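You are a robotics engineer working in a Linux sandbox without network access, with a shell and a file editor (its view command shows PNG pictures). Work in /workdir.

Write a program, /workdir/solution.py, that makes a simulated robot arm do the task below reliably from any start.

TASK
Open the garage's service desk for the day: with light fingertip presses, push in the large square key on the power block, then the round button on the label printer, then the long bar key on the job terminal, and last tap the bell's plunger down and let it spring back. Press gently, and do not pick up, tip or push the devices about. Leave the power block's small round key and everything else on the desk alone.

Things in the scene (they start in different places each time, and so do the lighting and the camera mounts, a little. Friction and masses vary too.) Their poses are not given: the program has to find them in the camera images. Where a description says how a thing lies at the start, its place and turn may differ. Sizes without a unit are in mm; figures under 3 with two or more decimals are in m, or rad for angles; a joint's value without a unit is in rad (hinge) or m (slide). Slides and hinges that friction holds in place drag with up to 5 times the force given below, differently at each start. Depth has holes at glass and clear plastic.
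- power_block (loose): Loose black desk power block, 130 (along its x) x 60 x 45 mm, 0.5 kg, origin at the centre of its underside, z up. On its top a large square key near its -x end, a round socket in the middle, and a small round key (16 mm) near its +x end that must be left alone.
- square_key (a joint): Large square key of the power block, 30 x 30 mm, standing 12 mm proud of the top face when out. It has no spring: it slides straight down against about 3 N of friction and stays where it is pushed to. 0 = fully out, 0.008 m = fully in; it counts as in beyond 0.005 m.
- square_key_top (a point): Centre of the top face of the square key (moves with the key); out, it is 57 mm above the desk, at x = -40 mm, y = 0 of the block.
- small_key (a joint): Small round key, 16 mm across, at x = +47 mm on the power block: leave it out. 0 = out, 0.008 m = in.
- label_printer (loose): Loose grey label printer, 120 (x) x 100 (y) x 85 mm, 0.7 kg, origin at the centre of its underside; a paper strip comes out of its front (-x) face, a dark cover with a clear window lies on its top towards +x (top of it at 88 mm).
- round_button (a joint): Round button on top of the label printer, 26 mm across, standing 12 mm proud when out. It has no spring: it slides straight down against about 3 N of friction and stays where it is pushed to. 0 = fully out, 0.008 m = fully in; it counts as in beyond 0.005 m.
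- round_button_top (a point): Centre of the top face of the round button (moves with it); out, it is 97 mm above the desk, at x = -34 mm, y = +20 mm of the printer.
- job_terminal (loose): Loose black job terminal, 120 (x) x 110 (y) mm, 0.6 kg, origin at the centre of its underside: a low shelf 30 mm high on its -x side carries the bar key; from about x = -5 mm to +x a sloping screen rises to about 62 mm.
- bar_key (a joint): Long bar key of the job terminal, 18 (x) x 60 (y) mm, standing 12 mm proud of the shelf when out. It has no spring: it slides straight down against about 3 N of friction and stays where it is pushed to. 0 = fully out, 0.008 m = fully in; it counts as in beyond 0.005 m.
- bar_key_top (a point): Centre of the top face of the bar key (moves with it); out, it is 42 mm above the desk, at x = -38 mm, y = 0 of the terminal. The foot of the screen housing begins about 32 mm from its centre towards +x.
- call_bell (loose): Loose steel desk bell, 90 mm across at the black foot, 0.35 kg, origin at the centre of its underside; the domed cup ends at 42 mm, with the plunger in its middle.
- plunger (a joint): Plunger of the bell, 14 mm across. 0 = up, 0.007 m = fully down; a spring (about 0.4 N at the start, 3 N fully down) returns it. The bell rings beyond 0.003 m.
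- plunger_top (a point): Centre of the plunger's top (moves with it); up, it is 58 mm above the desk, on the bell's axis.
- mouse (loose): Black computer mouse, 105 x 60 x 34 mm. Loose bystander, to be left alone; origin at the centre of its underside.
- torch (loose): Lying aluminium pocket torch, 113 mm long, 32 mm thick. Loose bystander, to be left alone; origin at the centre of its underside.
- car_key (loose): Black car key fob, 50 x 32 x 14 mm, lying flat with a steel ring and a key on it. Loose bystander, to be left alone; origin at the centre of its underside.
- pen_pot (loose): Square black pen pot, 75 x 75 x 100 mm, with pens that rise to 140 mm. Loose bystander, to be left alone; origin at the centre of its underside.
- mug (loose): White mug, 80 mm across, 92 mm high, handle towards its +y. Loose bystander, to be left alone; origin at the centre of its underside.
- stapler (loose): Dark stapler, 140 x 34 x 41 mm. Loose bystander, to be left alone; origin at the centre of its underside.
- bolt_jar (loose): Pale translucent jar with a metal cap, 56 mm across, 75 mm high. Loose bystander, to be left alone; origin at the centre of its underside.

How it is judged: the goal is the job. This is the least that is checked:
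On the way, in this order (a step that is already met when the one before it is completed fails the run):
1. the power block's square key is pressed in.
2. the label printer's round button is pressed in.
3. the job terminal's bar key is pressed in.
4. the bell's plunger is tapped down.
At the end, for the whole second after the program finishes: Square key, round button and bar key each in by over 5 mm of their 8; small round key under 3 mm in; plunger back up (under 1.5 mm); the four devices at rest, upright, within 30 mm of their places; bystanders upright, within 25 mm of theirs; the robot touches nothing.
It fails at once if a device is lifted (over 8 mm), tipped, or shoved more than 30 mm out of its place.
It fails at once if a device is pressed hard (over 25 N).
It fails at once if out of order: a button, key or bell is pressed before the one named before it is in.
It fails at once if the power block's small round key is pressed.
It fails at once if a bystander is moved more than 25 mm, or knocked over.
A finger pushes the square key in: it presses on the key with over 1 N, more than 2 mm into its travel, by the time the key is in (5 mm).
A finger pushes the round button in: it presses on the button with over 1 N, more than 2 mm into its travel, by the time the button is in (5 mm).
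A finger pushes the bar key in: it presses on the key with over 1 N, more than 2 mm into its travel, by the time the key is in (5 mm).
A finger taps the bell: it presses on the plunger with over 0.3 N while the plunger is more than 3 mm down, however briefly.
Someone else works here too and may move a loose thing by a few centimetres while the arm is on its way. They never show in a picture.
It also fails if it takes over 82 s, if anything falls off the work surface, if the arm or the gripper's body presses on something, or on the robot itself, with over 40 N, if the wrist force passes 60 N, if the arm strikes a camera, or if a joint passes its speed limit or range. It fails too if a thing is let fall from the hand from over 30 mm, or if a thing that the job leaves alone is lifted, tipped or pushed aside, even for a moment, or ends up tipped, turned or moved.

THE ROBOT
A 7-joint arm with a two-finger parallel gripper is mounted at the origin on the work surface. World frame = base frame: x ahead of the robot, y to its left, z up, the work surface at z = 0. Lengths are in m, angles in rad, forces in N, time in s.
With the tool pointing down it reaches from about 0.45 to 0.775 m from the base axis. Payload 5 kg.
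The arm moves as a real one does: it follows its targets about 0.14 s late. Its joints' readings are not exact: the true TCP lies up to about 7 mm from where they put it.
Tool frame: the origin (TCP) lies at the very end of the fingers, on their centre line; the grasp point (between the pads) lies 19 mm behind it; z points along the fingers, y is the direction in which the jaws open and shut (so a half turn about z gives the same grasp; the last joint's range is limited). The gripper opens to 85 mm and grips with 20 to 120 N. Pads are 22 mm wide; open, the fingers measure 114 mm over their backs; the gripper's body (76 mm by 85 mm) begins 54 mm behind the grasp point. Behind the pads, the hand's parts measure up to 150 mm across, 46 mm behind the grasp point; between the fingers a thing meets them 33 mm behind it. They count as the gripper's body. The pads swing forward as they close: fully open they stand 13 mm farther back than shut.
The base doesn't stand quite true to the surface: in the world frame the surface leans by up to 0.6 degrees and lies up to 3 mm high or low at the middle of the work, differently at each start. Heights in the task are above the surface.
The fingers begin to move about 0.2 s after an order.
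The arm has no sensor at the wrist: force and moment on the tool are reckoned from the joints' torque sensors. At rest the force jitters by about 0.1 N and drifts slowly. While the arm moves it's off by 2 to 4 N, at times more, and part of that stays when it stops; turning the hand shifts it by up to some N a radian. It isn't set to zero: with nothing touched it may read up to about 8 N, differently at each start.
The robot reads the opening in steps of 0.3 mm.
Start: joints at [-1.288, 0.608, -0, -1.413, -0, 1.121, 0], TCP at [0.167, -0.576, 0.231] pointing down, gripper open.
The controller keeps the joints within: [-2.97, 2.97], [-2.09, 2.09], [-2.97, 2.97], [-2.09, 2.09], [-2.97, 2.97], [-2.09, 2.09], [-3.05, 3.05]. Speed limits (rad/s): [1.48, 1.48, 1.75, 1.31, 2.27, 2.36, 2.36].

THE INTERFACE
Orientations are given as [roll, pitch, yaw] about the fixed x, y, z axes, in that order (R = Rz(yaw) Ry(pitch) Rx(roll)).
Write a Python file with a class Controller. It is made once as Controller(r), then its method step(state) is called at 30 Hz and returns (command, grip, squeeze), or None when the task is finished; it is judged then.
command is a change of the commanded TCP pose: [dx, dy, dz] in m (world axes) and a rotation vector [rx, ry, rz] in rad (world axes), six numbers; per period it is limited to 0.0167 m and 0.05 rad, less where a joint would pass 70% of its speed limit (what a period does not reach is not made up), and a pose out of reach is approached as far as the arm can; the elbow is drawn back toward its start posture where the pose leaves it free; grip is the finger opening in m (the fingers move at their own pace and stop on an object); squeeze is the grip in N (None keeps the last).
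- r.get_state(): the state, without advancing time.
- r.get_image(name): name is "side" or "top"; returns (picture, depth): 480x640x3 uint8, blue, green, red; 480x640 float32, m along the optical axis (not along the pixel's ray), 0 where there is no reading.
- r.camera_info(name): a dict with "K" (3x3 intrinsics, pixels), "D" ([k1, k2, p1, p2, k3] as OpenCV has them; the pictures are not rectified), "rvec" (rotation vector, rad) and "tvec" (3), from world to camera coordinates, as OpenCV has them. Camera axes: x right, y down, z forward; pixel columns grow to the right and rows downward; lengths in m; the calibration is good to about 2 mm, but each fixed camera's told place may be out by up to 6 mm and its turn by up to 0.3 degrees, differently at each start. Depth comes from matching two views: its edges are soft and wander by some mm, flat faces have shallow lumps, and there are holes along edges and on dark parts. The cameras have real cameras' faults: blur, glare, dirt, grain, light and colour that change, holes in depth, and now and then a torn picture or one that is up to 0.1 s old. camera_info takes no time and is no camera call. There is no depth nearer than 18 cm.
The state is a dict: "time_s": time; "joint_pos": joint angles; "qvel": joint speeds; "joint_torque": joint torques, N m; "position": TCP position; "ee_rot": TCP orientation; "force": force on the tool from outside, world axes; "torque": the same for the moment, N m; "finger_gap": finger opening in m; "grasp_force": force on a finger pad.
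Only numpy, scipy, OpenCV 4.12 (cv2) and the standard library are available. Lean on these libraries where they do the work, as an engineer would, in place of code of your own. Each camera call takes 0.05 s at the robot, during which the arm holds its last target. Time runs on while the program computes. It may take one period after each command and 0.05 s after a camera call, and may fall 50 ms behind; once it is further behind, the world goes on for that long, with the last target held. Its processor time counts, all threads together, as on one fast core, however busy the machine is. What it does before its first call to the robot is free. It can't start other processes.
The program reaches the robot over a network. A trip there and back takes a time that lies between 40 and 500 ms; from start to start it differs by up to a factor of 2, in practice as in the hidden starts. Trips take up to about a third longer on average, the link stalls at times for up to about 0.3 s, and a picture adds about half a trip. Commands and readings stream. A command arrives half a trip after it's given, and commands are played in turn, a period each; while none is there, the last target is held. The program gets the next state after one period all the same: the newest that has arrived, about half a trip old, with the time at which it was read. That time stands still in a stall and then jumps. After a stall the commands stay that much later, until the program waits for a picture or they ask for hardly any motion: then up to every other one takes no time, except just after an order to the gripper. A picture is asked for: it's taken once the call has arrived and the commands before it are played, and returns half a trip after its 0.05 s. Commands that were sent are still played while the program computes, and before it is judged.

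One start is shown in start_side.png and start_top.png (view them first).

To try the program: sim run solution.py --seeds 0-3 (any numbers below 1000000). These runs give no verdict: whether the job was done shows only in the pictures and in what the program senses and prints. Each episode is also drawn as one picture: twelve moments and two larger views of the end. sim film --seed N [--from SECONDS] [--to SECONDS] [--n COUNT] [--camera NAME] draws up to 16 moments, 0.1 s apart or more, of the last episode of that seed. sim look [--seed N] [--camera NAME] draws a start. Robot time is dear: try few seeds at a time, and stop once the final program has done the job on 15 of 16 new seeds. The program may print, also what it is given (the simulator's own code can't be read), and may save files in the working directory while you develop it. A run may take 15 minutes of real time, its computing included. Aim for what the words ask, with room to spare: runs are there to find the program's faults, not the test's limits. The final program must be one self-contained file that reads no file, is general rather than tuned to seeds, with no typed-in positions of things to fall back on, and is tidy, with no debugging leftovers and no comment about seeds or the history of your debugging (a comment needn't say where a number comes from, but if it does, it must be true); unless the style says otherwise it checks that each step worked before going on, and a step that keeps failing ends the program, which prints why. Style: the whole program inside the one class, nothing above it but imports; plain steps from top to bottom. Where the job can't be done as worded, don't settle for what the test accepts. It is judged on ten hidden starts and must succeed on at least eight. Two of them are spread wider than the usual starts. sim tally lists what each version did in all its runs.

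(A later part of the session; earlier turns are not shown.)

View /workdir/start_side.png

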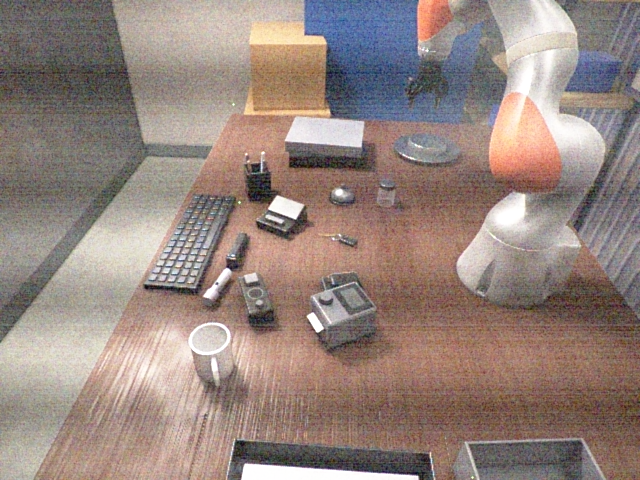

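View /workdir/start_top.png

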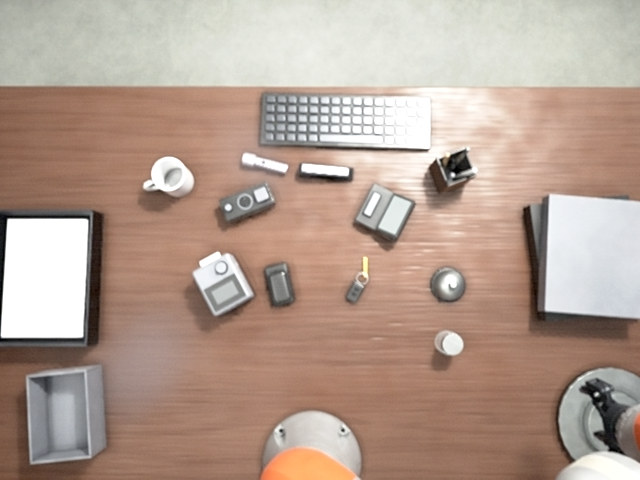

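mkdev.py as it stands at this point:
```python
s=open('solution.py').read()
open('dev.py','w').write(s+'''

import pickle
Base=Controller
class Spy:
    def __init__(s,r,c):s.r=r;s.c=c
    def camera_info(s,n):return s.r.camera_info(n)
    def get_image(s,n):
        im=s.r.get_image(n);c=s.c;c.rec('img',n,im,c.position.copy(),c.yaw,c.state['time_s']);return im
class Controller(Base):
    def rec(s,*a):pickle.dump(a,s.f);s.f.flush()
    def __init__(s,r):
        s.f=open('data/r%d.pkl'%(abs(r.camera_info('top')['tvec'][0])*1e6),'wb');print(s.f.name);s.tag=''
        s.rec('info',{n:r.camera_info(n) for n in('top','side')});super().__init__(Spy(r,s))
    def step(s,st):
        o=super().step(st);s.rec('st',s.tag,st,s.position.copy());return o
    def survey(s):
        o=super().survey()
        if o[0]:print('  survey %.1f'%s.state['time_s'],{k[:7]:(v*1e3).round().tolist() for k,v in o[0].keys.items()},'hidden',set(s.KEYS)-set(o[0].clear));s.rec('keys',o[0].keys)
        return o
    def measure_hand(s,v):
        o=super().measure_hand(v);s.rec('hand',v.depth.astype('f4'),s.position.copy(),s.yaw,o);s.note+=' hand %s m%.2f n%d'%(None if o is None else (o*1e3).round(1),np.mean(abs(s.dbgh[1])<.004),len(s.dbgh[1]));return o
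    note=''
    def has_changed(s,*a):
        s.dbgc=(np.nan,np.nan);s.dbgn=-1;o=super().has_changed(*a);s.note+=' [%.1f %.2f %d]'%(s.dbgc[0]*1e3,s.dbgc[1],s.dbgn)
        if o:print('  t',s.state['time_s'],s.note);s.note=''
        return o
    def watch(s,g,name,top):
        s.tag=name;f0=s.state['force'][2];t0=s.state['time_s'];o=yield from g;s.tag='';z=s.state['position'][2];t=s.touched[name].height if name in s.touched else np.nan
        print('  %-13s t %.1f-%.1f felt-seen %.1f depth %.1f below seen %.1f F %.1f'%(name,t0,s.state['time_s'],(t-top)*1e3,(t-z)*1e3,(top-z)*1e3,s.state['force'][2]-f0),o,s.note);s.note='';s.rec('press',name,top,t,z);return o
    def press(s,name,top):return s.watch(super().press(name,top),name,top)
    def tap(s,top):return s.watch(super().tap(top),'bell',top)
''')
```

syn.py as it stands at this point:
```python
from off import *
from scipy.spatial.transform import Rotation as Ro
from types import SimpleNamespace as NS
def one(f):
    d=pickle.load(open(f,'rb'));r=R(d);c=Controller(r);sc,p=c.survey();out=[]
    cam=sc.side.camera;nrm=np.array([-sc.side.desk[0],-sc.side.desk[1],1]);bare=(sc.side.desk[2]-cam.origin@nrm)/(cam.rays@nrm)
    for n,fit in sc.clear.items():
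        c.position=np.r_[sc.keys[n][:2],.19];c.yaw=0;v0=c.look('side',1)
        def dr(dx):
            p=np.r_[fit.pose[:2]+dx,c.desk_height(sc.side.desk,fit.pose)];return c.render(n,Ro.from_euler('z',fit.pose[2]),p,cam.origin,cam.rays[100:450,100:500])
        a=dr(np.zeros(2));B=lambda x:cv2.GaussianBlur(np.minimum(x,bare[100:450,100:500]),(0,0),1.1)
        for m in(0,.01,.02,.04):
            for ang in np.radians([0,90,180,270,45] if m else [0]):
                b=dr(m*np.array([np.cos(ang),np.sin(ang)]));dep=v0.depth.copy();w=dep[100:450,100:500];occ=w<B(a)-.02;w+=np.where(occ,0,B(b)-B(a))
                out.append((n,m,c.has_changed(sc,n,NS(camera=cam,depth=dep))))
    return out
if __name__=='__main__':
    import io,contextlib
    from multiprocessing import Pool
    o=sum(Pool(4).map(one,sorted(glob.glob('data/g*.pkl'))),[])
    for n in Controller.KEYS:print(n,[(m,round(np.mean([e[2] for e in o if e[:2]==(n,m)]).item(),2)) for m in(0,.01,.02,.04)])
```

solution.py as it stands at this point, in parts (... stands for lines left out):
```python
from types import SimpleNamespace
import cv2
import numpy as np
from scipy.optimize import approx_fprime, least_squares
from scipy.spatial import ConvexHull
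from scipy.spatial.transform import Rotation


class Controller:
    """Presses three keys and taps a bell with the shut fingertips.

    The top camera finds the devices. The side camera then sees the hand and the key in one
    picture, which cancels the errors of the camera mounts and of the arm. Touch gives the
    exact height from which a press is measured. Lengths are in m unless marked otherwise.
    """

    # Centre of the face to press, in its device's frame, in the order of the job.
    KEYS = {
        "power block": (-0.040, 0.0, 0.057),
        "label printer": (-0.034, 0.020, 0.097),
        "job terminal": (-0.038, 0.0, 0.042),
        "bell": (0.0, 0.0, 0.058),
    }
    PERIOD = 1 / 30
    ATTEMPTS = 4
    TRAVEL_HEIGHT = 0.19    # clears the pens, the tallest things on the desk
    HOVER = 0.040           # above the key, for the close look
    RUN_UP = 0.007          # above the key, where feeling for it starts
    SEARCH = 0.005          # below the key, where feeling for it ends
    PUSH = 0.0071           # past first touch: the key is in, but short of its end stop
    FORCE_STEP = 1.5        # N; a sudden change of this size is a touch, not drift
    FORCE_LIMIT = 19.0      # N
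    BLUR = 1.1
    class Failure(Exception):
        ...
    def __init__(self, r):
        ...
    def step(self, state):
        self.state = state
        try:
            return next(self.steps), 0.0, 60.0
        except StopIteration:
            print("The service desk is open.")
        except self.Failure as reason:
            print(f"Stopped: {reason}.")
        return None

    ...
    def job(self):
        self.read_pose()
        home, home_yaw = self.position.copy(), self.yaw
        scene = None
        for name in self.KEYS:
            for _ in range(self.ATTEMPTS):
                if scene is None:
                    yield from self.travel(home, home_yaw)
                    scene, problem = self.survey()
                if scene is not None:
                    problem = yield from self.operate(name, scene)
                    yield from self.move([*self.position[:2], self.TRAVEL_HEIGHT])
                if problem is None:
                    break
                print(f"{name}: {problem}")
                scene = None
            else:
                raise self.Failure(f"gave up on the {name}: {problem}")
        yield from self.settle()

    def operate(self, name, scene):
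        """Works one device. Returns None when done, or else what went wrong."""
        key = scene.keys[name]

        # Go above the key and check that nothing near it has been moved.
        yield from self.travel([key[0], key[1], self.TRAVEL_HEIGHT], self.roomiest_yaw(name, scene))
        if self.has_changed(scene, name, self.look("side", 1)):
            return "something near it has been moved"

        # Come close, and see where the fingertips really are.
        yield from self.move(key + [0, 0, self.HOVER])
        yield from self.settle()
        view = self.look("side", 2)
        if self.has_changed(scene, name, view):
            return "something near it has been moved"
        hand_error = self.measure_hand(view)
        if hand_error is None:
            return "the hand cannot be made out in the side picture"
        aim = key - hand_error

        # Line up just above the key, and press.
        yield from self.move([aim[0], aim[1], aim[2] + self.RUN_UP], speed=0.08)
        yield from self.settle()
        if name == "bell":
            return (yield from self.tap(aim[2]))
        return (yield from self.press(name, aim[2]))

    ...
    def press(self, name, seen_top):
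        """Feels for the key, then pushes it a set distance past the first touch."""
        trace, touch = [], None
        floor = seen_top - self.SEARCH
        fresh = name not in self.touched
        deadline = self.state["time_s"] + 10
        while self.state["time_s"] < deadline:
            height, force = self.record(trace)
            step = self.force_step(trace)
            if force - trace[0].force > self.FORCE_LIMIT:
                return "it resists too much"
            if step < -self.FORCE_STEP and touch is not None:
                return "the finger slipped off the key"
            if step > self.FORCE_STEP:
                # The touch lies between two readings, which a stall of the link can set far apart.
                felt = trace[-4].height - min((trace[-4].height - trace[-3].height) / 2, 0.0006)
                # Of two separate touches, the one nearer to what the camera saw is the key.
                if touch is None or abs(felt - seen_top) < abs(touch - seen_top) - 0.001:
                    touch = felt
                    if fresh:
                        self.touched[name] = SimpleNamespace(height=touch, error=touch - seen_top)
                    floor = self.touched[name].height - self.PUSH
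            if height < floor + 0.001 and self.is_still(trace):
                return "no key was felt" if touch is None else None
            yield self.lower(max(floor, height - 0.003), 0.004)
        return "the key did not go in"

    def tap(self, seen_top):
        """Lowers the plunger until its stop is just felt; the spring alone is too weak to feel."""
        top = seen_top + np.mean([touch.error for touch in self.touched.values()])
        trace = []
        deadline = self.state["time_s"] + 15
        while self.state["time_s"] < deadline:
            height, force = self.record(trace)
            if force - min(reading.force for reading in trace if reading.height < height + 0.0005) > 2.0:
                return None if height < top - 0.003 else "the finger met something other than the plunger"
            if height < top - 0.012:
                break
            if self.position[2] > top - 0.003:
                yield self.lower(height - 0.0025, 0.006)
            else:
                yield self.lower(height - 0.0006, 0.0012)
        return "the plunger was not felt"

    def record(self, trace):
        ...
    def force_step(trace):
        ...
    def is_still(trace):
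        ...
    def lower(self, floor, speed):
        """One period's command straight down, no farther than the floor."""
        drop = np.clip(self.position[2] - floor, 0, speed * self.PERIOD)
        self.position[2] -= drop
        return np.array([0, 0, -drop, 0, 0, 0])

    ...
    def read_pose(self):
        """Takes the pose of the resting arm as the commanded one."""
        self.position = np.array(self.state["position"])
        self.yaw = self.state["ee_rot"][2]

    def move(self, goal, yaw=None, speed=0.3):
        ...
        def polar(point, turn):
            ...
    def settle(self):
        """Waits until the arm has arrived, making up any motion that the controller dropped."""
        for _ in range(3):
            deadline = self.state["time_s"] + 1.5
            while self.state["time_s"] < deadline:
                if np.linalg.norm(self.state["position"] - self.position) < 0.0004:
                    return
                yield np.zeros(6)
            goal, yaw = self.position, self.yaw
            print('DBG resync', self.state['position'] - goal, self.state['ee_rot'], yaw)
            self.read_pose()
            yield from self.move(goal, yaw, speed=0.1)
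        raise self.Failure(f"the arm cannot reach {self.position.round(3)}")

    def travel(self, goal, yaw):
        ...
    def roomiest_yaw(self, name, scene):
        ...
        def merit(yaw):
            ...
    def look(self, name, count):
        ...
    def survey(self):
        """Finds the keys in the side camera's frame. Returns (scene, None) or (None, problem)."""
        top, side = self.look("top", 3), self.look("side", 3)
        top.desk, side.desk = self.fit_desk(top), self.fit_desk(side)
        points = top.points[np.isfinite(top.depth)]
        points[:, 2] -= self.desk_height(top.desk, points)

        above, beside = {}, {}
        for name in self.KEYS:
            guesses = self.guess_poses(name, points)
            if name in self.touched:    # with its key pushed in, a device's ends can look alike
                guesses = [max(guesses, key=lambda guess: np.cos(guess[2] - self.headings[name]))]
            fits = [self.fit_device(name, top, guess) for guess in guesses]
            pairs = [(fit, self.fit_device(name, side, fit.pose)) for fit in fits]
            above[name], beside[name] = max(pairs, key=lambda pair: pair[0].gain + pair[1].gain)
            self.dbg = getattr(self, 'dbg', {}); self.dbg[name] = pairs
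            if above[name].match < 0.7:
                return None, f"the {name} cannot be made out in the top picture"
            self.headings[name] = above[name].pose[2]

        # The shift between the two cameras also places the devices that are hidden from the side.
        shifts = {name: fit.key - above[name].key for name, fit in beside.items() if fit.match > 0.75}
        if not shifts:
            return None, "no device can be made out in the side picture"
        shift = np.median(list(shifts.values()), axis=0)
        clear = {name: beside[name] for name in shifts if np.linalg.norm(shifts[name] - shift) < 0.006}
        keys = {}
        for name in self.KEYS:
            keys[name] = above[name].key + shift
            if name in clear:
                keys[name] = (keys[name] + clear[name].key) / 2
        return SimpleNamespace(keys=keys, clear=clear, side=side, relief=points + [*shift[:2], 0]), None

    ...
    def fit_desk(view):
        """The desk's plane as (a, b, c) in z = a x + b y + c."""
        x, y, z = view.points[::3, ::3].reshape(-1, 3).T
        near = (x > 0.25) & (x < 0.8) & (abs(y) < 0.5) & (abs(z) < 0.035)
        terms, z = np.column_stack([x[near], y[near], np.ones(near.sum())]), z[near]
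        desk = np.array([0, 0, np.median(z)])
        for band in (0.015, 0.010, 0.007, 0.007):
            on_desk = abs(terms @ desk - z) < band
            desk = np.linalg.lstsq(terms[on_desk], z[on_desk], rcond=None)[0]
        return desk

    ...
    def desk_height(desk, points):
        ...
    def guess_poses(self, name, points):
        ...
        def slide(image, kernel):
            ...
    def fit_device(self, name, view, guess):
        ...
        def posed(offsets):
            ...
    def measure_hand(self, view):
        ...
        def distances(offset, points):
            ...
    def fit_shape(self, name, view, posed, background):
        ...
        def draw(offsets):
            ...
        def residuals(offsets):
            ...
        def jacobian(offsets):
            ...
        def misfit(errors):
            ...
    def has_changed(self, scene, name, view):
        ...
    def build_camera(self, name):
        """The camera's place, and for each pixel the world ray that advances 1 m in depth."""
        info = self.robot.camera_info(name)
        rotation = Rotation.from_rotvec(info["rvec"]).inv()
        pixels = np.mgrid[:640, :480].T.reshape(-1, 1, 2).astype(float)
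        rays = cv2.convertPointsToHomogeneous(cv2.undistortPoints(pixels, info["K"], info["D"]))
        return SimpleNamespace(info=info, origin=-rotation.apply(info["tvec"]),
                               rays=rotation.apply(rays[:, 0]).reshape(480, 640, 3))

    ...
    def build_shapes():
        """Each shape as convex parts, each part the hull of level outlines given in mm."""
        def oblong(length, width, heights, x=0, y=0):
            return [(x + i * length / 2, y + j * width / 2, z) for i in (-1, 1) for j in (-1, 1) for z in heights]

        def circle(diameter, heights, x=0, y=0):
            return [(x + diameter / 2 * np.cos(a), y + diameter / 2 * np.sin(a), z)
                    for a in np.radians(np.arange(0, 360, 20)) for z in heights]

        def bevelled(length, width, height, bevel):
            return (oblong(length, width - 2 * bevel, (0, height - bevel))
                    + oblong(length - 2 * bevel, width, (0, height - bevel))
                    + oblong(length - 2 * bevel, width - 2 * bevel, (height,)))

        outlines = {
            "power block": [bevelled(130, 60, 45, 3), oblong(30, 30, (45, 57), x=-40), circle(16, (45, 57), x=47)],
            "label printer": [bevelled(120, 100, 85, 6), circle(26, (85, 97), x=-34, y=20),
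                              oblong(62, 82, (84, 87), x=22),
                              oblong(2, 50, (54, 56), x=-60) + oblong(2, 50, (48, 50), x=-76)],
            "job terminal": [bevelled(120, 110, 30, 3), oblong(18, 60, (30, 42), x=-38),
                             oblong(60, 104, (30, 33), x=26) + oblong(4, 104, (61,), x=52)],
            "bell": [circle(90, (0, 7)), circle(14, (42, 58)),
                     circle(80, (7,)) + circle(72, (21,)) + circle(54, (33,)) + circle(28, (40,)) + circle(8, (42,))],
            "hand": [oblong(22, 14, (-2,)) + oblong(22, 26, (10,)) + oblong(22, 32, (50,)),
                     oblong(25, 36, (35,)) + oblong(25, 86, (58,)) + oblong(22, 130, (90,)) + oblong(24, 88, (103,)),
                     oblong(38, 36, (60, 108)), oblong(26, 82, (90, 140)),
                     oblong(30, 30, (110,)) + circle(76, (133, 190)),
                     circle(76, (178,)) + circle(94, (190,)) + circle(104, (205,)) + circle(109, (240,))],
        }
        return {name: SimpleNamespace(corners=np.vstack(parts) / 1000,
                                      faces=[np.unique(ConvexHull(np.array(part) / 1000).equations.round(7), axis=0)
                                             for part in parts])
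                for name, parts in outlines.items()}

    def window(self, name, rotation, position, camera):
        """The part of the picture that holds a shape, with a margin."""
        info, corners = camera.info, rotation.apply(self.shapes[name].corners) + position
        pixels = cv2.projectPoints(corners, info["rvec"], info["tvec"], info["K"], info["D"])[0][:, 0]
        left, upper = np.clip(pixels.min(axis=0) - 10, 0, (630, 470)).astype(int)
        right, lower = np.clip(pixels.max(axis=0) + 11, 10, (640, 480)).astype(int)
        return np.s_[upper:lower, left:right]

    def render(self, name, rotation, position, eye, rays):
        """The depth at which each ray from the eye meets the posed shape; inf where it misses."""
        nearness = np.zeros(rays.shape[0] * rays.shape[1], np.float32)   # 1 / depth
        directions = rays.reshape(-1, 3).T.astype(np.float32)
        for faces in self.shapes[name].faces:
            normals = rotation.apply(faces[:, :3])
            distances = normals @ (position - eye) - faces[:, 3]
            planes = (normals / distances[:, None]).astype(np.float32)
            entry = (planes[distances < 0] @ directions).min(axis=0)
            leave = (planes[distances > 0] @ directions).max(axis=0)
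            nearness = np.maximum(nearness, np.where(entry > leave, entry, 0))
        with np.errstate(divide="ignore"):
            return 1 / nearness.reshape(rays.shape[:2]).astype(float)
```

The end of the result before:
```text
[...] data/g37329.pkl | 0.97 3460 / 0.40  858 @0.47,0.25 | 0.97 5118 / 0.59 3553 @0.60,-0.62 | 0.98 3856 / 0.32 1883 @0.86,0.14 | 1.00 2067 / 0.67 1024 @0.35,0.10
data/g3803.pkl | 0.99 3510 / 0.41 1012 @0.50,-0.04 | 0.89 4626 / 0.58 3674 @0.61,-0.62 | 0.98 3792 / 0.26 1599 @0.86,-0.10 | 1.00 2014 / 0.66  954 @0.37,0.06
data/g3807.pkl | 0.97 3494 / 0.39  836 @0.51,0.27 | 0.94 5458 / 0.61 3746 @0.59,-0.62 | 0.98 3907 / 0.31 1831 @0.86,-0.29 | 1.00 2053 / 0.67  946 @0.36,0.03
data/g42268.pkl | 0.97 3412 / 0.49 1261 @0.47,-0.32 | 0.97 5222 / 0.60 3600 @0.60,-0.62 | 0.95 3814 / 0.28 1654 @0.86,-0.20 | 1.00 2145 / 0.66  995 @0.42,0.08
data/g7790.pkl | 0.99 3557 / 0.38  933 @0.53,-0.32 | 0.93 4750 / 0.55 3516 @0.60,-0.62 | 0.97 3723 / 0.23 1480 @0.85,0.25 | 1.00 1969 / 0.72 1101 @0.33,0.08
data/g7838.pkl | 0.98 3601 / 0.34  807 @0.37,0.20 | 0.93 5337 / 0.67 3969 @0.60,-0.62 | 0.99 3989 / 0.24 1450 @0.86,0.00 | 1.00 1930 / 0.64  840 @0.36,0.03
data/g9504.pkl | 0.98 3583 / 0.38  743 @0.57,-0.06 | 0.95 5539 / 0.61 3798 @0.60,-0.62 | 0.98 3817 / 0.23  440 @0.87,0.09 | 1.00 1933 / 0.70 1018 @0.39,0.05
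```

```bash
cd /workdir; cat > solution.py <<'E'
from types import SimpleNamespace

import cv2
import numpy as np
from scipy.optimize import approx_fprime, least_squares
from scipy.spatial import ConvexHull
from scipy.spatial.transform import Rotation


class Controller:
    """Presses three keys and taps a bell with the shut fingertips.

    The top camera finds the devices. The side camera sees both the keys and the hand, which
    cancels the errors of the camera mounts and of the arm. Touch gives the exact height from
    which a press is measured. Lengths are in m unless marked otherwise.

    The steps that move the arm are generators, which yield one command per period.
    """

    # Centre of the face to press, in its device's frame, in the order of the job.
    KEYS = {
        "power block": (-0.040, 0.0, 0.057),
        "label printer": (-0.034, 0.020, 0.097),
        "job terminal": (-0.038, 0.0, 0.042),
        "bell": (0.0, 0.0, 0.058),
    }
    PERIOD = 1 / 30
    ATTEMPTS = 4
    SQUEEZE = 60.0          # N
    TRAVEL_HEIGHT = 0.19    # clears the pens, the tallest things on the desk
    HOVER = 0.040           # above the key, for the close look
    RUN_UP = 0.007          # above the key, where feeling for it starts
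    SEARCH = 0.005          # below the key, where feeling for it ends
    PUSH = 0.0071           # past first touch: the key is in, but short of its end stop
    FORCE_STEP = 1.5        # N; a sudden change of this size is a touch, not drift
    FORCE_LIMIT = 20.0      # N

    def __init__(self, r):
        self.robot = r
        self.shapes = self.build_shapes()
        self.cameras = {name: self.build_camera(name) for name in ("top", "side")}
        self.touched = {}       # per device: the height at which its key was felt, and that less the seen one
        self.headings = {}      # per device: its yaw in the last survey
        self.state = self.position = self.yaw = None    # newest reading; commanded place and turn
        self.steps = self.job()

    def step(self, state):
        self.state = state
        try:
            return next(self.steps), 0.0, self.SQUEEZE
        except StopIteration:
            print("The service desk is open.")
        except RuntimeError as reason:
            print(f"Stopped: {reason}.")
        return None

    # ---------------------------------------------------------------- the job

    def job(self):
        """Works the devices in turn. After any problem the desk is surveyed anew from the start pose."""
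        self.read_pose()
        home, home_yaw = self.position.copy(), self.yaw
        scene = None
        for name in self.KEYS:
            for _ in range(self.ATTEMPTS):
                if scene is None:
                    yield from self.travel(home, home_yaw)
                    scene, problem = self.survey()
                if scene is not None:
                    problem = yield from self.operate(name, scene)
                    yield from self.move([*self.position[:2], self.TRAVEL_HEIGHT])
                if problem is None:
                    break
                print(f"{name}: {problem}")
                scene = None
            else:
                raise RuntimeError(f"gave up on the {name}: {problem}")
        yield from self.settle()

    def operate(self, name, scene):
        """Works one device. Returns None when done, or else what went wrong."""
        key = scene.keys[name]

        # Go high above the key, and check that nothing there has been moved.
        yield from self.travel([*key[:2], self.TRAVEL_HEIGHT], self.roomiest_yaw(name, scene))
        if self.has_changed(name, scene, self.look("side", 1), self.position):
            return "it or something near it has been moved"

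        # Come close, see where the fingertips really are, and check again.
        yield from self.move(key + [0, 0, self.HOVER])
        yield from self.settle()
        view = self.look("side", 2)
        hand_error = self.measure_hand(view)
        if hand_error is None:
            return "the hand cannot be made out in the side picture"
        if self.has_changed(name, scene, view, self.position + hand_error):
            return "it or something near it has been moved"

        # Line up just above the key, and press.
        aim = key - hand_error
        yield from self.move(aim + [0, 0, self.RUN_UP], speed=0.08)
        yield from self.settle()
        if name == "bell":
            return (yield from self.tap(aim[2]))
        return (yield from self.press(name, aim[2]))

    # ---------------------------------------------------------------- pressing

    def press(self, name, seen_top):
        """Feels for the key, then checks that it gives way for a set distance past the first touch."""
        trace, touch = [], None
        untouched = name not in self.touched
        floor = seen_top - self.SEARCH if untouched else self.touched[name].height - self.PUSH
        deadline = self.state["time_s"] + 10
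        while self.state["time_s"] < deadline:
            height, force = self.record(trace)
            change = self.force_step(trace)
            nearly_down = height < floor + 0.0012
            if force - trace[0].force > self.FORCE_LIMIT:
                return "the key resists too much"
            if change < -self.FORCE_STEP and touch is not None and not nearly_down:
                return "the finger slipped off the key"
            if change > self.FORCE_STEP:
                # The touch lies between two readings, which a stall of the link can set far apart.
                felt = trace[-4].height - min((trace[-4].height - trace[-3].height) / 2, 0.0006)
                # Of two separate touches, the one nearer to what the camera saw is the key.
                if touch is None or abs(felt - seen_top) < abs(touch - seen_top) - 0.001:
                    touch = felt
                    if untouched:
                        self.touched[name] = SimpleNamespace(height=touch, error=touch - seen_top)
                        floor = touch - self.PUSH
            elif nearly_down and self.position[2] < floor + 0.0001 and self.is_still(trace):
                return "no key was felt" if touch is None else None
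            # The command stays close to the newest reading, so a late reading cannot let it run on.
            yield self.lower(max(floor, height - 0.003), speed=0.004)
        return "the key did not go in"

    def tap(self, seen_top):
        """Lowers the plunger until its stop is just felt; the spring alone is too weak to feel."""
        top = seen_top + np.mean([touch.error for touch in self.touched.values()])
        trace = []
        deadline = self.state["time_s"] + 15
        while self.state["time_s"] < deadline:
            height, force = self.record(trace)
            rise = force - min(reading.force for reading in trace if reading.height < height + 0.0005)
            if rise > 2.5:
                return None if height < top - 0.003 else "the finger met something other than the plunger"
            if height < top - 0.012:
                break
            if self.position[2] > top - 0.003:
                yield self.lower(height - 0.0025, speed=0.006)
            else:
                yield self.lower(height - 0.0006, speed=0.0012)
        return "the plunger was not felt"

    def record(self, trace):
        """Adds the reading to the trace if it is new. Returns the newest height and upward force."""
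        time = self.state["time_s"]
        if not trace or time > trace[-1].time:
            trace.append(SimpleNamespace(time=time, height=self.state["position"][2], force=self.state["force"][2]))
        return trace[-1].height, trace[-1].force

    @staticmethod
    def force_step(trace):
        """The lasting change of force between the last three readings and the five before them."""
        if len(trace) < 8:
            return 0.0
        forces = np.array([reading.force for reading in trace[-8:]])
        changes = forces[-3:] - np.median(forces[:-3])
        return changes[np.argmin(abs(changes))]

    @staticmethod
    def is_still(trace):
        return len(trace) >= 4 and abs(trace[-1].height - trace[-4].height) < 0.0001

    def lower(self, floor, speed):
        """One period's command straight down, no farther than the floor."""
        drop = np.clip(self.position[2] - floor, 0, speed * self.PERIOD)
        self.position[2] -= drop
        return np.array([0, 0, -drop, 0, 0, 0])

    # ---------------------------------------------------------------- moving

    def read_pose(self):
        """Takes the pose of the resting arm as the commanded one."""
        self.position = np.array(self.state["position"])
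        self.yaw = self.state["ee_rot"][2]

    def travel(self, goal, yaw):
        """Goes to a pose, unless already there, and waits for the arm to arrive."""
        if np.linalg.norm(goal - self.position) > 0.001:
            yield from self.move(goal, yaw)
            yield from self.settle()

    def move(self, goal, yaw=None, speed=0.3):
        """Sends a smooth move that swings about the base, with the tool pointing down."""
        def polar(point, turn):
            return np.array([np.hypot(point[0], point[1]), np.arctan2(point[1], point[0]), point[2], turn])

        start = polar(self.position, self.yaw)
        span = polar(goal, self.yaw if yaw is None else yaw) - start
        outward, swing, rise, twist = span
        length = np.linalg.norm([outward, swing * max(start[0], start[0] + outward), rise])
        duration = max(length / speed, abs(outward) / 0.15, abs(twist) / 0.85, abs(twist - swing) / 1.0, 0.4)
        phases = np.linspace(0, np.pi, int(duration / self.PERIOD) + 1)[1:]
        for share in (1 - np.cos(phases)) / 2:
            radius, bearing, height, turn = start + share * span
            point = np.array([radius * np.cos(bearing), radius * np.sin(bearing), height])
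            command = np.array([*(point - self.position), 0, 0, turn - self.yaw])
            self.position, self.yaw = point, turn
            yield command

    def settle(self):
        """Waits until the arm has arrived, making up any motion that the controller dropped."""
        for _ in range(3):
            deadline = self.state["time_s"] + 1.5
            while self.state["time_s"] < deadline:
                if np.linalg.norm(self.state["position"] - self.position) < 0.0004:
                    return
                yield np.zeros(6)
            goal, yaw = self.position, self.yaw
            self.read_pose()
            yield from self.move(goal, yaw, speed=0.1)
        raise RuntimeError(f"the arm cannot reach {self.position.round(3)}")

    def roomiest_yaw(self, name, scene):
        """The turn of the hand that keeps it clear of whatever stands near the pressed key."""
        key = scene.keys[name]
        points = scene.relief - [key[0], key[1], self.KEYS[name][2] - self.PUSH]
        points = points[(np.hypot(points[:, 0], points[:, 1]) < 0.13) & (points[:, 2] > 0.020)]
        levels = [0.0, 0.030, 0.070, 0.100, 0.120]
        half_x = np.interp(points[:, 2], levels, [0.011, 0.014, 0.020, 0.020, 0.040])
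        half_y = np.interp(points[:, 2], levels, [0.013, 0.018, 0.066, 0.066, 0.066])
        bearing = np.arctan2(key[1], key[0])

        def merit(yaw):
            x, y, _ = abs(Rotation.from_euler("z", -yaw).apply(points)).T
            room = np.min(np.maximum(x - half_x, y - half_y), initial=0.05)
            return room - 0.005 * abs(yaw - bearing)

        return max(bearing + np.radians(np.arange(-90, 91, 15)), key=merit)

    # ---------------------------------------------------------------- seeing

    def look(self, name, count):
        """The mean of a few depth pictures, NaN where none has a reading, and its world points."""
        frames = np.array([self.robot.get_image(name)[1] for _ in range(count)])
        readings = (frames > 0).sum(axis=0)
        depth = np.where(readings > 0, frames.sum(axis=0) / np.maximum(readings, 1), np.nan)
        camera = self.cameras[name]
        return SimpleNamespace(camera=camera, depth=depth, points=camera.origin + camera.rays * depth[..., None])

    def survey(self):
        """Places the keys as the side camera sees the world. Returns (scene, None) or (None, problem)."""
        top, side = self.look("top", 3), self.look("side", 3)
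        top_desk, side_desk = self.fit_desk(top), self.fit_desk(side)
        relief = top.points[np.isfinite(top.depth)]
        relief[:, 2] -= self.desk_height(top_desk, relief)

        above, beside = {}, {}
        for name in self.KEYS:
            guesses = self.guess_poses(name, relief)
            if name in self.touched:    # with its key pushed in, a device's ends can look alike
                guesses = [max(guesses, key=lambda guess: np.cos(guess[2] - self.headings[name]))]
            fits = [self.fit_device(name, top, top_desk, guess) for guess in guesses]
            pairs = [(fit, self.fit_device(name, side, side_desk, fit.pose)) for fit in fits]
            above[name], beside[name] = max(pairs, key=lambda pair: pair[0].gain + pair[1].gain)
            if above[name].match < 0.76:
                return None, f"the {name} cannot be made out in the top picture"
            self.headings[name] = above[name].pose[2]

        # The shift between the two cameras also places the devices that are hidden from the side.
        shifts = {name: fit.key - above[name].key for name, fit in beside.items() if fit.match > 0.75}
        if not shifts:
            return None, "no device can be made out in the side picture"
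        shift = np.median(list(shifts.values()), axis=0)
        keys = {name: fit.key + shift for name, fit in above.items()}
        clear = {name: beside[name] for name in shifts if np.linalg.norm(shifts[name] - shift) < 0.006}
        for name, fit in clear.items():
            keys[name] = (keys[name] + fit.key) / 2
        relief[:, :2] += shift[:2]
        return SimpleNamespace(keys=keys, clear=clear, depth=side.depth, desk=side_desk, relief=relief), None

    @staticmethod
    def fit_desk(view):
        """The desk's plane as (a, b, c) in z = a x + b y + c."""
        x, y, z = view.points[::3, ::3].reshape(-1, 3).T
        near = (x > 0.25) & (x < 0.8) & (abs(y) < 0.5) & (abs(z) < 0.035)
        terms, z = np.column_stack([x[near], y[near], np.ones(near.sum())]), z[near]
        desk = np.array([0, 0, np.median(z)])
        for band in (0.015, 0.010, 0.007, 0.007):
            on_desk = abs(terms @ desk - z) < band
            desk = np.linalg.lstsq(terms[on_desk], z[on_desk], rcond=None)[0]
        return desk

    @staticmethod
    def desk_height(desk, points):
        return points[..., 0] * desk[0] + points[..., 1] * desk[1] + desk[2]

    def guess_poses(self, name, relief):
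        """Slides the device's shape over a height map of the desk. Returns the likely (x, y, yaw)."""
        cell, corner, size = 0.004, np.array([0.12, -0.72]), (195, 360)
        index = np.round((relief[:, :2] - corner) / cell).astype(int)
        inside = ((index >= 0) & (index < size)).all(axis=1)
        heights = np.full(size, -1, np.float32)
        np.maximum.at(heights, tuple(index[inside].T), relief[inside, 2].astype(np.float32))
        known = (heights > -1).astype(np.float32)
        heights = np.clip(heights, 0, 0.12)
        places = corner + cell * np.moveaxis(np.indices(size), 0, -1)
        in_reach = abs(np.linalg.norm(places, axis=-1) - 0.59) < 0.25

        def slide(image, kernel):
            return cv2.filter2D(image, -1, kernel, borderType=cv2.BORDER_CONSTANT)

        x, y = np.mgrid[-23:24, -23:24] * cell
        eye = np.array([0, 0, 10.0])
        rays = (np.dstack([x, y, np.zeros_like(x)]) - eye) / eye[2]
        rim = cv2.getStructuringElement(cv2.MORPH_ELLIPSE, (7, 7))
        guesses = []
        for yaw in np.radians([0] if name == "bell" else np.arange(0, 360, 10)):
            depth = self.render(name, Rotation.from_euler("z", yaw), np.zeros(3), eye, rays)
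            model = np.maximum(eye[2] - depth, 0).astype(np.float32)
            mask = cv2.dilate((model > 0).astype(np.float32), rim)
            model = cv2.GaussianBlur(model, (0, 0), 0.8) * mask
            count = slide(known, mask)
            squares = slide(heights ** 2, mask) - 2 * slide(heights, model) + slide(known, model ** 2)
            error = np.where(in_reach & (count > 0.4 * mask.sum()), squares / np.maximum(count, 1), np.inf)
            best = np.unravel_index(error.argmin(), size)
            guesses.append((error[best], np.array([*places[best], yaw])))

        # A box fits nearly as well turned about, so rival turns are kept for the fine fit.
        guesses.sort(key=lambda guess: guess[0])
        poses = []
        for error, pose in guesses:
            if error <= 2 * guesses[0][0] and all(np.cos(pose[2] - other[2]) < 0.5 for other in poses):
                poses.append(pose)
        return poses

    def fit_device(self, name, view, desk, guess):
        """Refines a device's (x, y, yaw) until its drawn depth agrees with the view.

        In the result, gain tells how much it explains, and match the share of it that is really seen.
        """
        camera = view.camera
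        scale = [1, 1, 0 if name == "bell" else 20]     # a turn counts as an arc at 50 mm radius
        lean = Rotation.from_rotvec([desk[1], -desk[0], 0])

        def posed(offsets):
            pose = guess + offsets * scale
            return lean * Rotation.from_euler("z", pose[2]), np.array([*pose[:2], self.desk_height(desk, pose)])

        offsets = np.zeros(3)
        window = self.window(name, *posed(offsets), camera)
        rays, measured = camera.rays[window], view.depth[window]
        valid = np.isfinite(measured)
        normal = np.array([-desk[0], -desk[1], 1])
        bare_desk = (desk[2] - camera.origin @ normal) / (rays @ normal)

        def draw(offsets):
            return self.render(name, *posed(offsets), camera.origin, rays)

        def residuals(offsets):
            return (cv2.GaussianBlur(np.minimum(draw(offsets), bare_desk), (0, 0), 1.1) - measured)[valid]

        def jacobian(offsets):
            return (approx_fprime(offsets, residuals, 0.0015) + approx_fprime(offsets, residuals, -0.0015)) / 2

        def misfit(errors):
            return np.log1p(np.minimum((errors / 0.005) ** 2, 16)).sum()

        if valid.any():
            for noise in (0.012, 0.004):
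                offsets = least_squares(residuals, offsets, jacobian, loss="cauchy", f_scale=noise,
                                        x_scale=0.005, max_nfev=5).x
        errors = residuals(offsets)
        on_device = errors[np.isfinite(draw(offsets))[valid]]
        rotation, position = posed(offsets)
        return SimpleNamespace(pose=guess + offsets * scale, key=position + rotation.apply(self.KEYS[name]),
                               gain=misfit((bare_desk - measured)[valid]) - misfit(errors),
                               match=(abs(on_device) < 0.010).sum() / max(on_device.size, 1))

    def measure_hand(self, view):
        """Where the view shows the fingertips, less where the arm puts them; None if it is unclear."""
        rotation = Rotation.from_euler("z", self.yaw)
        points = rotation.inv().apply(view.points[np.isfinite(view.depth)] - self.position)
        points = points[(abs(points[:, :2]) < 0.09).all(axis=1) & (points[:, 2] > -0.02) & (points[:, 2] < 0.24)]

        def distances(offset, points):
            return np.min([((points - offset) @ faces[:, :3].T + faces[:, 3]).max(axis=1)
                           for faces in self.shapes["hand"].faces], axis=0)

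        offset = np.zeros(3)
        for reach, noise in ((0.025, 0.006), (0.010, 0.002)):
            near = points[(distances(offset, points) < reach) & (points[:, 2] - offset[2] < 0.22)]
            if len(near) < 300:
                return None
            fit = least_squares(distances, offset, args=(near,), loss="cauchy", f_scale=noise,
                                x_scale=0.005, max_nfev=15)
            offset = fit.x
        if np.mean(abs(fit.fun) < 0.004) < 0.6 or np.linalg.norm(offset) > 0.03:
            return None
        return rotation.apply(offset)

    def has_changed(self, name, scene, view, fingertips):
        """Whether the device, or anything near its key, has been moved since the survey."""
        if name in scene.clear:
            before = scene.clear[name]
            if np.linalg.norm(self.fit_device(name, view, scene.desk, before.pose).key - before.key) > 0.007:
                return True

        camera = view.camera
        points = camera.origin + camera.rays * np.minimum(view.depth, scene.depth)[..., None]

        def around(device, radius):
            return np.linalg.norm(points[..., :2] - scene.keys[device][:2], axis=-1) < radius

        changed = (abs(view.depth - scene.depth) > 0.018) & around(name, 0.13) & (points[..., 2] < 0.15)

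        # The keys already pressed and the hand itself do not count.
        for device in self.touched:
            changed &= ~around(device, 0.04)
        rotation = Rotation.from_euler("z", self.yaw)
        window = self.window("hand", rotation, fingertips, camera)
        hand = np.isfinite(self.render("hand", rotation, fingertips, camera.origin, camera.rays[window]))
        changed[window] &= cv2.dilate(hand.astype(np.uint8), np.ones((17, 17))) == 0
        return cv2.morphologyEx(changed.astype(np.uint8), cv2.MORPH_OPEN, np.ones((3, 3))).sum() > 25

    # ---------------------------------------------------------------- models

    def build_camera(self, name):
        """The camera's place, and for each pixel the world ray that advances 1 m in depth."""
        info = self.robot.camera_info(name)
        rotation = Rotation.from_rotvec(info["rvec"]).inv()
        pixels = np.mgrid[:640, :480].T.reshape(-1, 1, 2).astype(float)
        rays = cv2.convertPointsToHomogeneous(cv2.undistortPoints(pixels, info["K"], info["D"]))
        return SimpleNamespace(info=info, origin=-rotation.apply(info["tvec"]),
                               rays=rotation.apply(rays[:, 0]).reshape(480, 640, 3))

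    @staticmethod
    def build_shapes():
        """Each shape as convex parts, each part the hull of level outlines given in mm.

        The shut hand stands on its fingertips, with its jaws along y.
        """
        def oblong(length, width, heights, x=0):
            return [(x + i * length / 2, j * width / 2, z) for i in (-1, 1) for j in (-1, 1) for z in heights]

        def circle(diameter, heights, x=0, y=0):
            return [(x + diameter / 2 * np.cos(angle), y + diameter / 2 * np.sin(angle), z)
                    for angle in np.radians(np.arange(0, 360, 20)) for z in heights]

        def bevelled(length, width, height, bevel):
            return (oblong(length, width - 2 * bevel, [0, height - bevel])
                    + oblong(length - 2 * bevel, width, [0, height - bevel])
                    + oblong(length - 2 * bevel, width - 2 * bevel, [height]))

        outlines = {
            "power block": [
                bevelled(130, 60, 45, 3),
                oblong(30, 30, [45, 57], x=-40),                                    # square key
                circle(16, [45, 57], x=47)],                                        # small key
            "label printer": [
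                bevelled(120, 100, 85, 6),
                circle(26, [85, 97], x=-34, y=20),                                  # button
                oblong(62, 82, [84, 87], x=22),                                     # cover
                oblong(2, 50, [54, 56], x=-60) + oblong(2, 50, [48, 50], x=-76)],   # paper
            "job terminal": [
                bevelled(120, 110, 30, 3),
                oblong(18, 60, [30, 42], x=-38),                                    # bar key
                oblong(60, 104, [30, 33], x=26) + oblong(4, 104, [61], x=52)],      # screen
            "bell": [
                circle(90, [0, 7]),
                circle(14, [42, 58]),                                               # plunger
                circle(80, [7]) + circle(72, [21]) + circle(54, [33]) + circle(28, [40]) + circle(8, [42])],
            "hand": [
                oblong(22, 14, [-2]) + oblong(22, 26, [10]) + oblong(22, 32, [50]),  # fingers
                oblong(25, 36, [35]) + oblong(25, 86, [58]) + oblong(22, 130, [90]) + oblong(24, 88, [103]),
                oblong(38, 36, [60, 108]),
                oblong(26, 82, [90, 140]),
                oblong(30, 30, [110]) + circle(76, [133, 190]),                     # body
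                circle(76, [178]) + circle(94, [190]) + circle(104, [205]) + circle(109, [240])],
        }
        shapes = {}
        for name, parts in outlines.items():
            faces = [np.unique(ConvexHull(np.array(part) / 1000).equations.round(7), axis=0) for part in parts]
            shapes[name] = SimpleNamespace(corners=np.vstack(parts) / 1000, faces=faces)
        return shapes

    def window(self, name, rotation, position, camera):
        """The part of the picture that holds a shape, with a margin."""
        info, corners = camera.info, rotation.apply(self.shapes[name].corners) + position
        pixels = cv2.projectPoints(corners, info["rvec"], info["tvec"], info["K"], info["D"])[0][:, 0]
        left, upper = np.clip(pixels.min(axis=0) - 10, 0, (630, 470)).astype(int)
        right, lower = np.clip(pixels.max(axis=0) + 11, 10, (640, 480)).astype(int)
        return np.s_[upper:lower, left:right]

    def render(self, name, rotation, position, eye, rays):
        """The depth at which each ray from the eye meets the posed shape; inf where it misses."""
        directions = rays.reshape(-1, 3).T.astype(np.float32)
        nearness = np.zeros(directions.shape[1], np.float32)    # 1 / depth
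        for faces in self.shapes[name].faces:
            normals = rotation.apply(faces[:, :3])
            distances = normals @ (position - eye) - faces[:, 3]
            planes = (normals / distances[:, None]).astype(np.float32)
            entry = (planes[distances < 0] @ directions).min(axis=0)
            leave = (planes[distances > 0] @ directions).max(axis=0)
            nearness = np.maximum(nearness, np.where(entry > leave, entry, 0))
        with np.errstate(divide="ignore"):
            return 1 / nearness.reshape(rays.shape[:2]).astype(float)
E
python3 - <<'E'
s=open('mkdev.py').read()
a=s.index("s.note+=' hand");b=s.index("    def watch")
s=s[:a]+"""s.note+=' hand %s yaw %.0f'%(None if o is None else (o*1e3).round(1),np.degrees(s.yaw-np.arctan2(s.position[1],s.position[0])));return o
    note=''
    def has_changed(s,*a):
        o=super().has_changed(*a)
        if o:print('  changed at',s.state['time_s'],s.position)
        return o
    def read_pose(s):
        if s.position is not None:print('  resync',s.state['time_s'],s.state['position']-s.position)
        super().read_pose()
"""+s[b:]
s=s.replace("s.watch(super().tap(top),'bell',top)","s.watch(super().tap(top),'bell',top+np.mean([t.error for t in s.touched.values()]))")
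open('mkdev.py','w').write(s)
s=open('syn.py').read().replace("cam=sc.side.camera","cam=c.cameras['side']").replace("sc.side.desk","sc.desk").replace("c.has_changed(sc,n,NS(camera=cam,depth=dep))","c.has_changed(n,sc,NS(camera=cam,depth=dep),c.position)")
open('syn.py','w').write(s)
E
python3 syn.py; python3 mkdev.py; sim run dev.py --seeds 10,11,14,15,17
```

```text
power block [(0, 0.0), (0.01, 1.0), (0.02, 1.0), (0.04, 1.0)]
label printer [(0, 0.0), (0.01, 1.0), (0.02, 1.0), (0.04, 1.0)]
job terminal [(0, 0.0), (0.01, 0.99), (0.02, 1.0), (0.04, 1.0)]
bell [(0, 0.0), (0.01, 1.0), (0.02, 1.0), (0.04, 1.0)]
seed 10: ran (42.11 s, 1.98 s of it while the program computed)
  peaks (forces smoothed over 0.04 s; joint_speed as a share of its limit): {'wrist_N': 12.36, 'joint_speed': 0.45}
  printed:
    data/r37329.pkl
      survey 0.0 {'power b': [644.0, 101.0, 54.0], 'label p': [584.0, -215.0, 92.0], 'job ter': [510.0, 274.0, 42.0], 'bell': [491.0, -399.0, 53.0]} hidden set()
      power block   t 8.4-12.7 felt-seen -1.1 depth 6.7 below seen 7.8 F 11.1 None  hand [-2.1  8.  -7.8] yaw -0
      label printer t 16.9-20.6 felt-seen 0.4 depth 6.9 below seen 6.5 F 6.1 None  hand [ 1.6  6.6 -7.3] yaw 0
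      job terminal  t 25.2-29.4 felt-seen -0.1 depth 6.8 below seen 7.0 F 11.8 None  hand [-3.9  6.8 -5.6] yaw 15
      bell          t 34.9-39.8 felt-seen nan depth nan below seen 6.4 F 6.6 None  hand [ 2.4  6.4 -7.6] yaw 0
    The service desk is open.
seed 11: ran (42.67 s, 1.97 s of it while the program computed)
  peaks (forces smoothed over 0.04 s; joint_speed as a share of its limit): {'wrist_N': 11.99, 'joint_speed': 0.45}
  printed:
    data/r3807.pkl
      survey 0.0 {'power b': [586.0, -208.0, 60.0], 'label p': [427.0, 352.0, 98.0], 'job ter': [553.0, 237.0, 44.0], 'bell': [592.0, -383.0, 62.0]} hidden set()
      power block   t 7.2-11.2 felt-seen -0.5 depth 6.7 below seen 7.2 F 11.5 None  hand [8.4 5.3 1.8] yaw 0
      label printer t 16.3-20.9 felt-seen -2.2 depth 7.1 below seen 9.3 F 2.6 None  hand [0.5 1.6 0.9] yaw -0
      job terminal  t 24.9-29.1 felt-seen -1.2 depth 7.0 below seen 8.2 F 7.9 None  hand [3.1 3.5 1.4] yaw -15
      bell          t 34.2-40.4 felt-seen nan depth nan below seen 7.6 F 3.9 None  hand [9.5 6.3 0. ] yaw 60
    The service desk is open.
seed 14: ran (42.5 s, 1.88 s of it while the program computed)
  peaks (forces smoothed over 0.04 s; joint_speed as a share of its limit): {'wrist_N': 7.57, 'joint_speed': 0.44}
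  printed:
    data/r29739.pkl
      survey 0.0 {'power b': [572.0, 37.0, 57.0], 'label p': [605.0, -118.0, 98.0], 'job ter': [525.0, 330.0, 40.0], 'bell': [609.0, -280.0, 60.0]} hidden {'bell'}
      power block   t 7.5-11.3 felt-seen 0.7 depth 6.9 below seen 6.2 F 7.3 None  hand [ 1.3  3.4 -1.8] yaw -0
      label printer t 14.9-18.9 felt-seen 0.1 depth 6.9 below seen 6.8 F 4.1 None  hand [ 3.7  4.  -2.4] yaw 0
      job terminal  t 23.8-28.2 felt-seen -2.0 depth 6.8 below seen 8.8 F 7.2 None  hand [-2.9  2.1 -5.1] yaw 0
      bell          t 33.8-40.2 felt-seen nan depth nan below seen 7.9 F 5.3 None  hand [ 5.8  3.9 -3.9] yaw 0
    The service desk is open.
seed 15: ran (42.0 s, 2.01 s of it while the program computed)
  peaks (forces smoothed over 0.04 s; joint_speed as a share of its limit): {'wrist_N': 12.39, 'joint_speed': 0.59}
  printed:
    data/r3803.pkl
      survey 0.0 {'power b': [641.0, 234.0, 55.0], 'label p': [544.0, 266.0, 96.0], 'job ter': [471.0, -1.0, 38.0], 'bell': [560.0, -289.0, 52.0]} hidden set()
      power block   t 9.4-13.8 felt-seen -1.5 depth 6.9 below seen 8.4 F 3.3 None  hand [-6.4  7.2 -5.7] yaw 45
      label printer t 17.9-22.3 felt-seen -2.1 depth 6.7 below seen 8.8 F 12.1 None  hand [-6.5  6.3 -5.8] yaw 0
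      job terminal  t 26.7-30.9 felt-seen -1.4 depth 6.9 below seen 8.4 F 6.3 None  hand [-4.4  6.6 -4.4] yaw 0
      bell          t 35.2-39.7 felt-seen nan depth nan below seen 4.9 F 7.7 None  hand [-1.6  8.1 -3.6] yaw 0
    The service desk is open.
seed 17: ran (37.82 s, 1.93 s of it while the program computed)
  peaks (forces smoothed over 0.04 s; joint_speed as a share of its limit): {'wrist_N': 12.36, 'joint_speed': 0.47}
  printed:
    data/r122.pkl
      survey 0.0 {'power b': [484.0, -282.0, 60.0], 'label p': [609.0, -161.0, 101.0], 'job ter': [509.0, 217.0, 49.0], 'bell': [540.0, -20.0, 63.0]} hidden set()
      power block   t 6.5-10.7 felt-seen -0.8 depth 6.8 below seen 7.6 F 12.5 None  hand [2.8 2.2 1.2] yaw 0
      label printer t 14.4-18.3 felt-seen 0.3 depth 6.8 below seen 6.5 F 11.6 None  hand [0.9 3.5 1.7] yaw 0
      job terminal  t 22.6-26.8 felt-seen -1.0 depth 6.9 below seen 7.9 F 10.3 None  hand [-5.1  2.   1.1] yaw 0
      bell          t 30.8-35.5 felt-seen nan depth nan below seen 6.3 F 5.3 None  hand [-0.8  2.7  2.5] yaw 0
    The service desk is open.
seed 10 drawn, picture: /workdir/pics/film_35_10.png
seed 11 drawn, picture: /workdir/pics/film_35_11.png
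seed 14 drawn, picture: /workdir/pics/film_35_14.png
seed 15 drawn, picture: /workdir/pics/film_35_15.png
seed 17 drawn, picture: /workdir/pics/film_35_17.png
5 run
```

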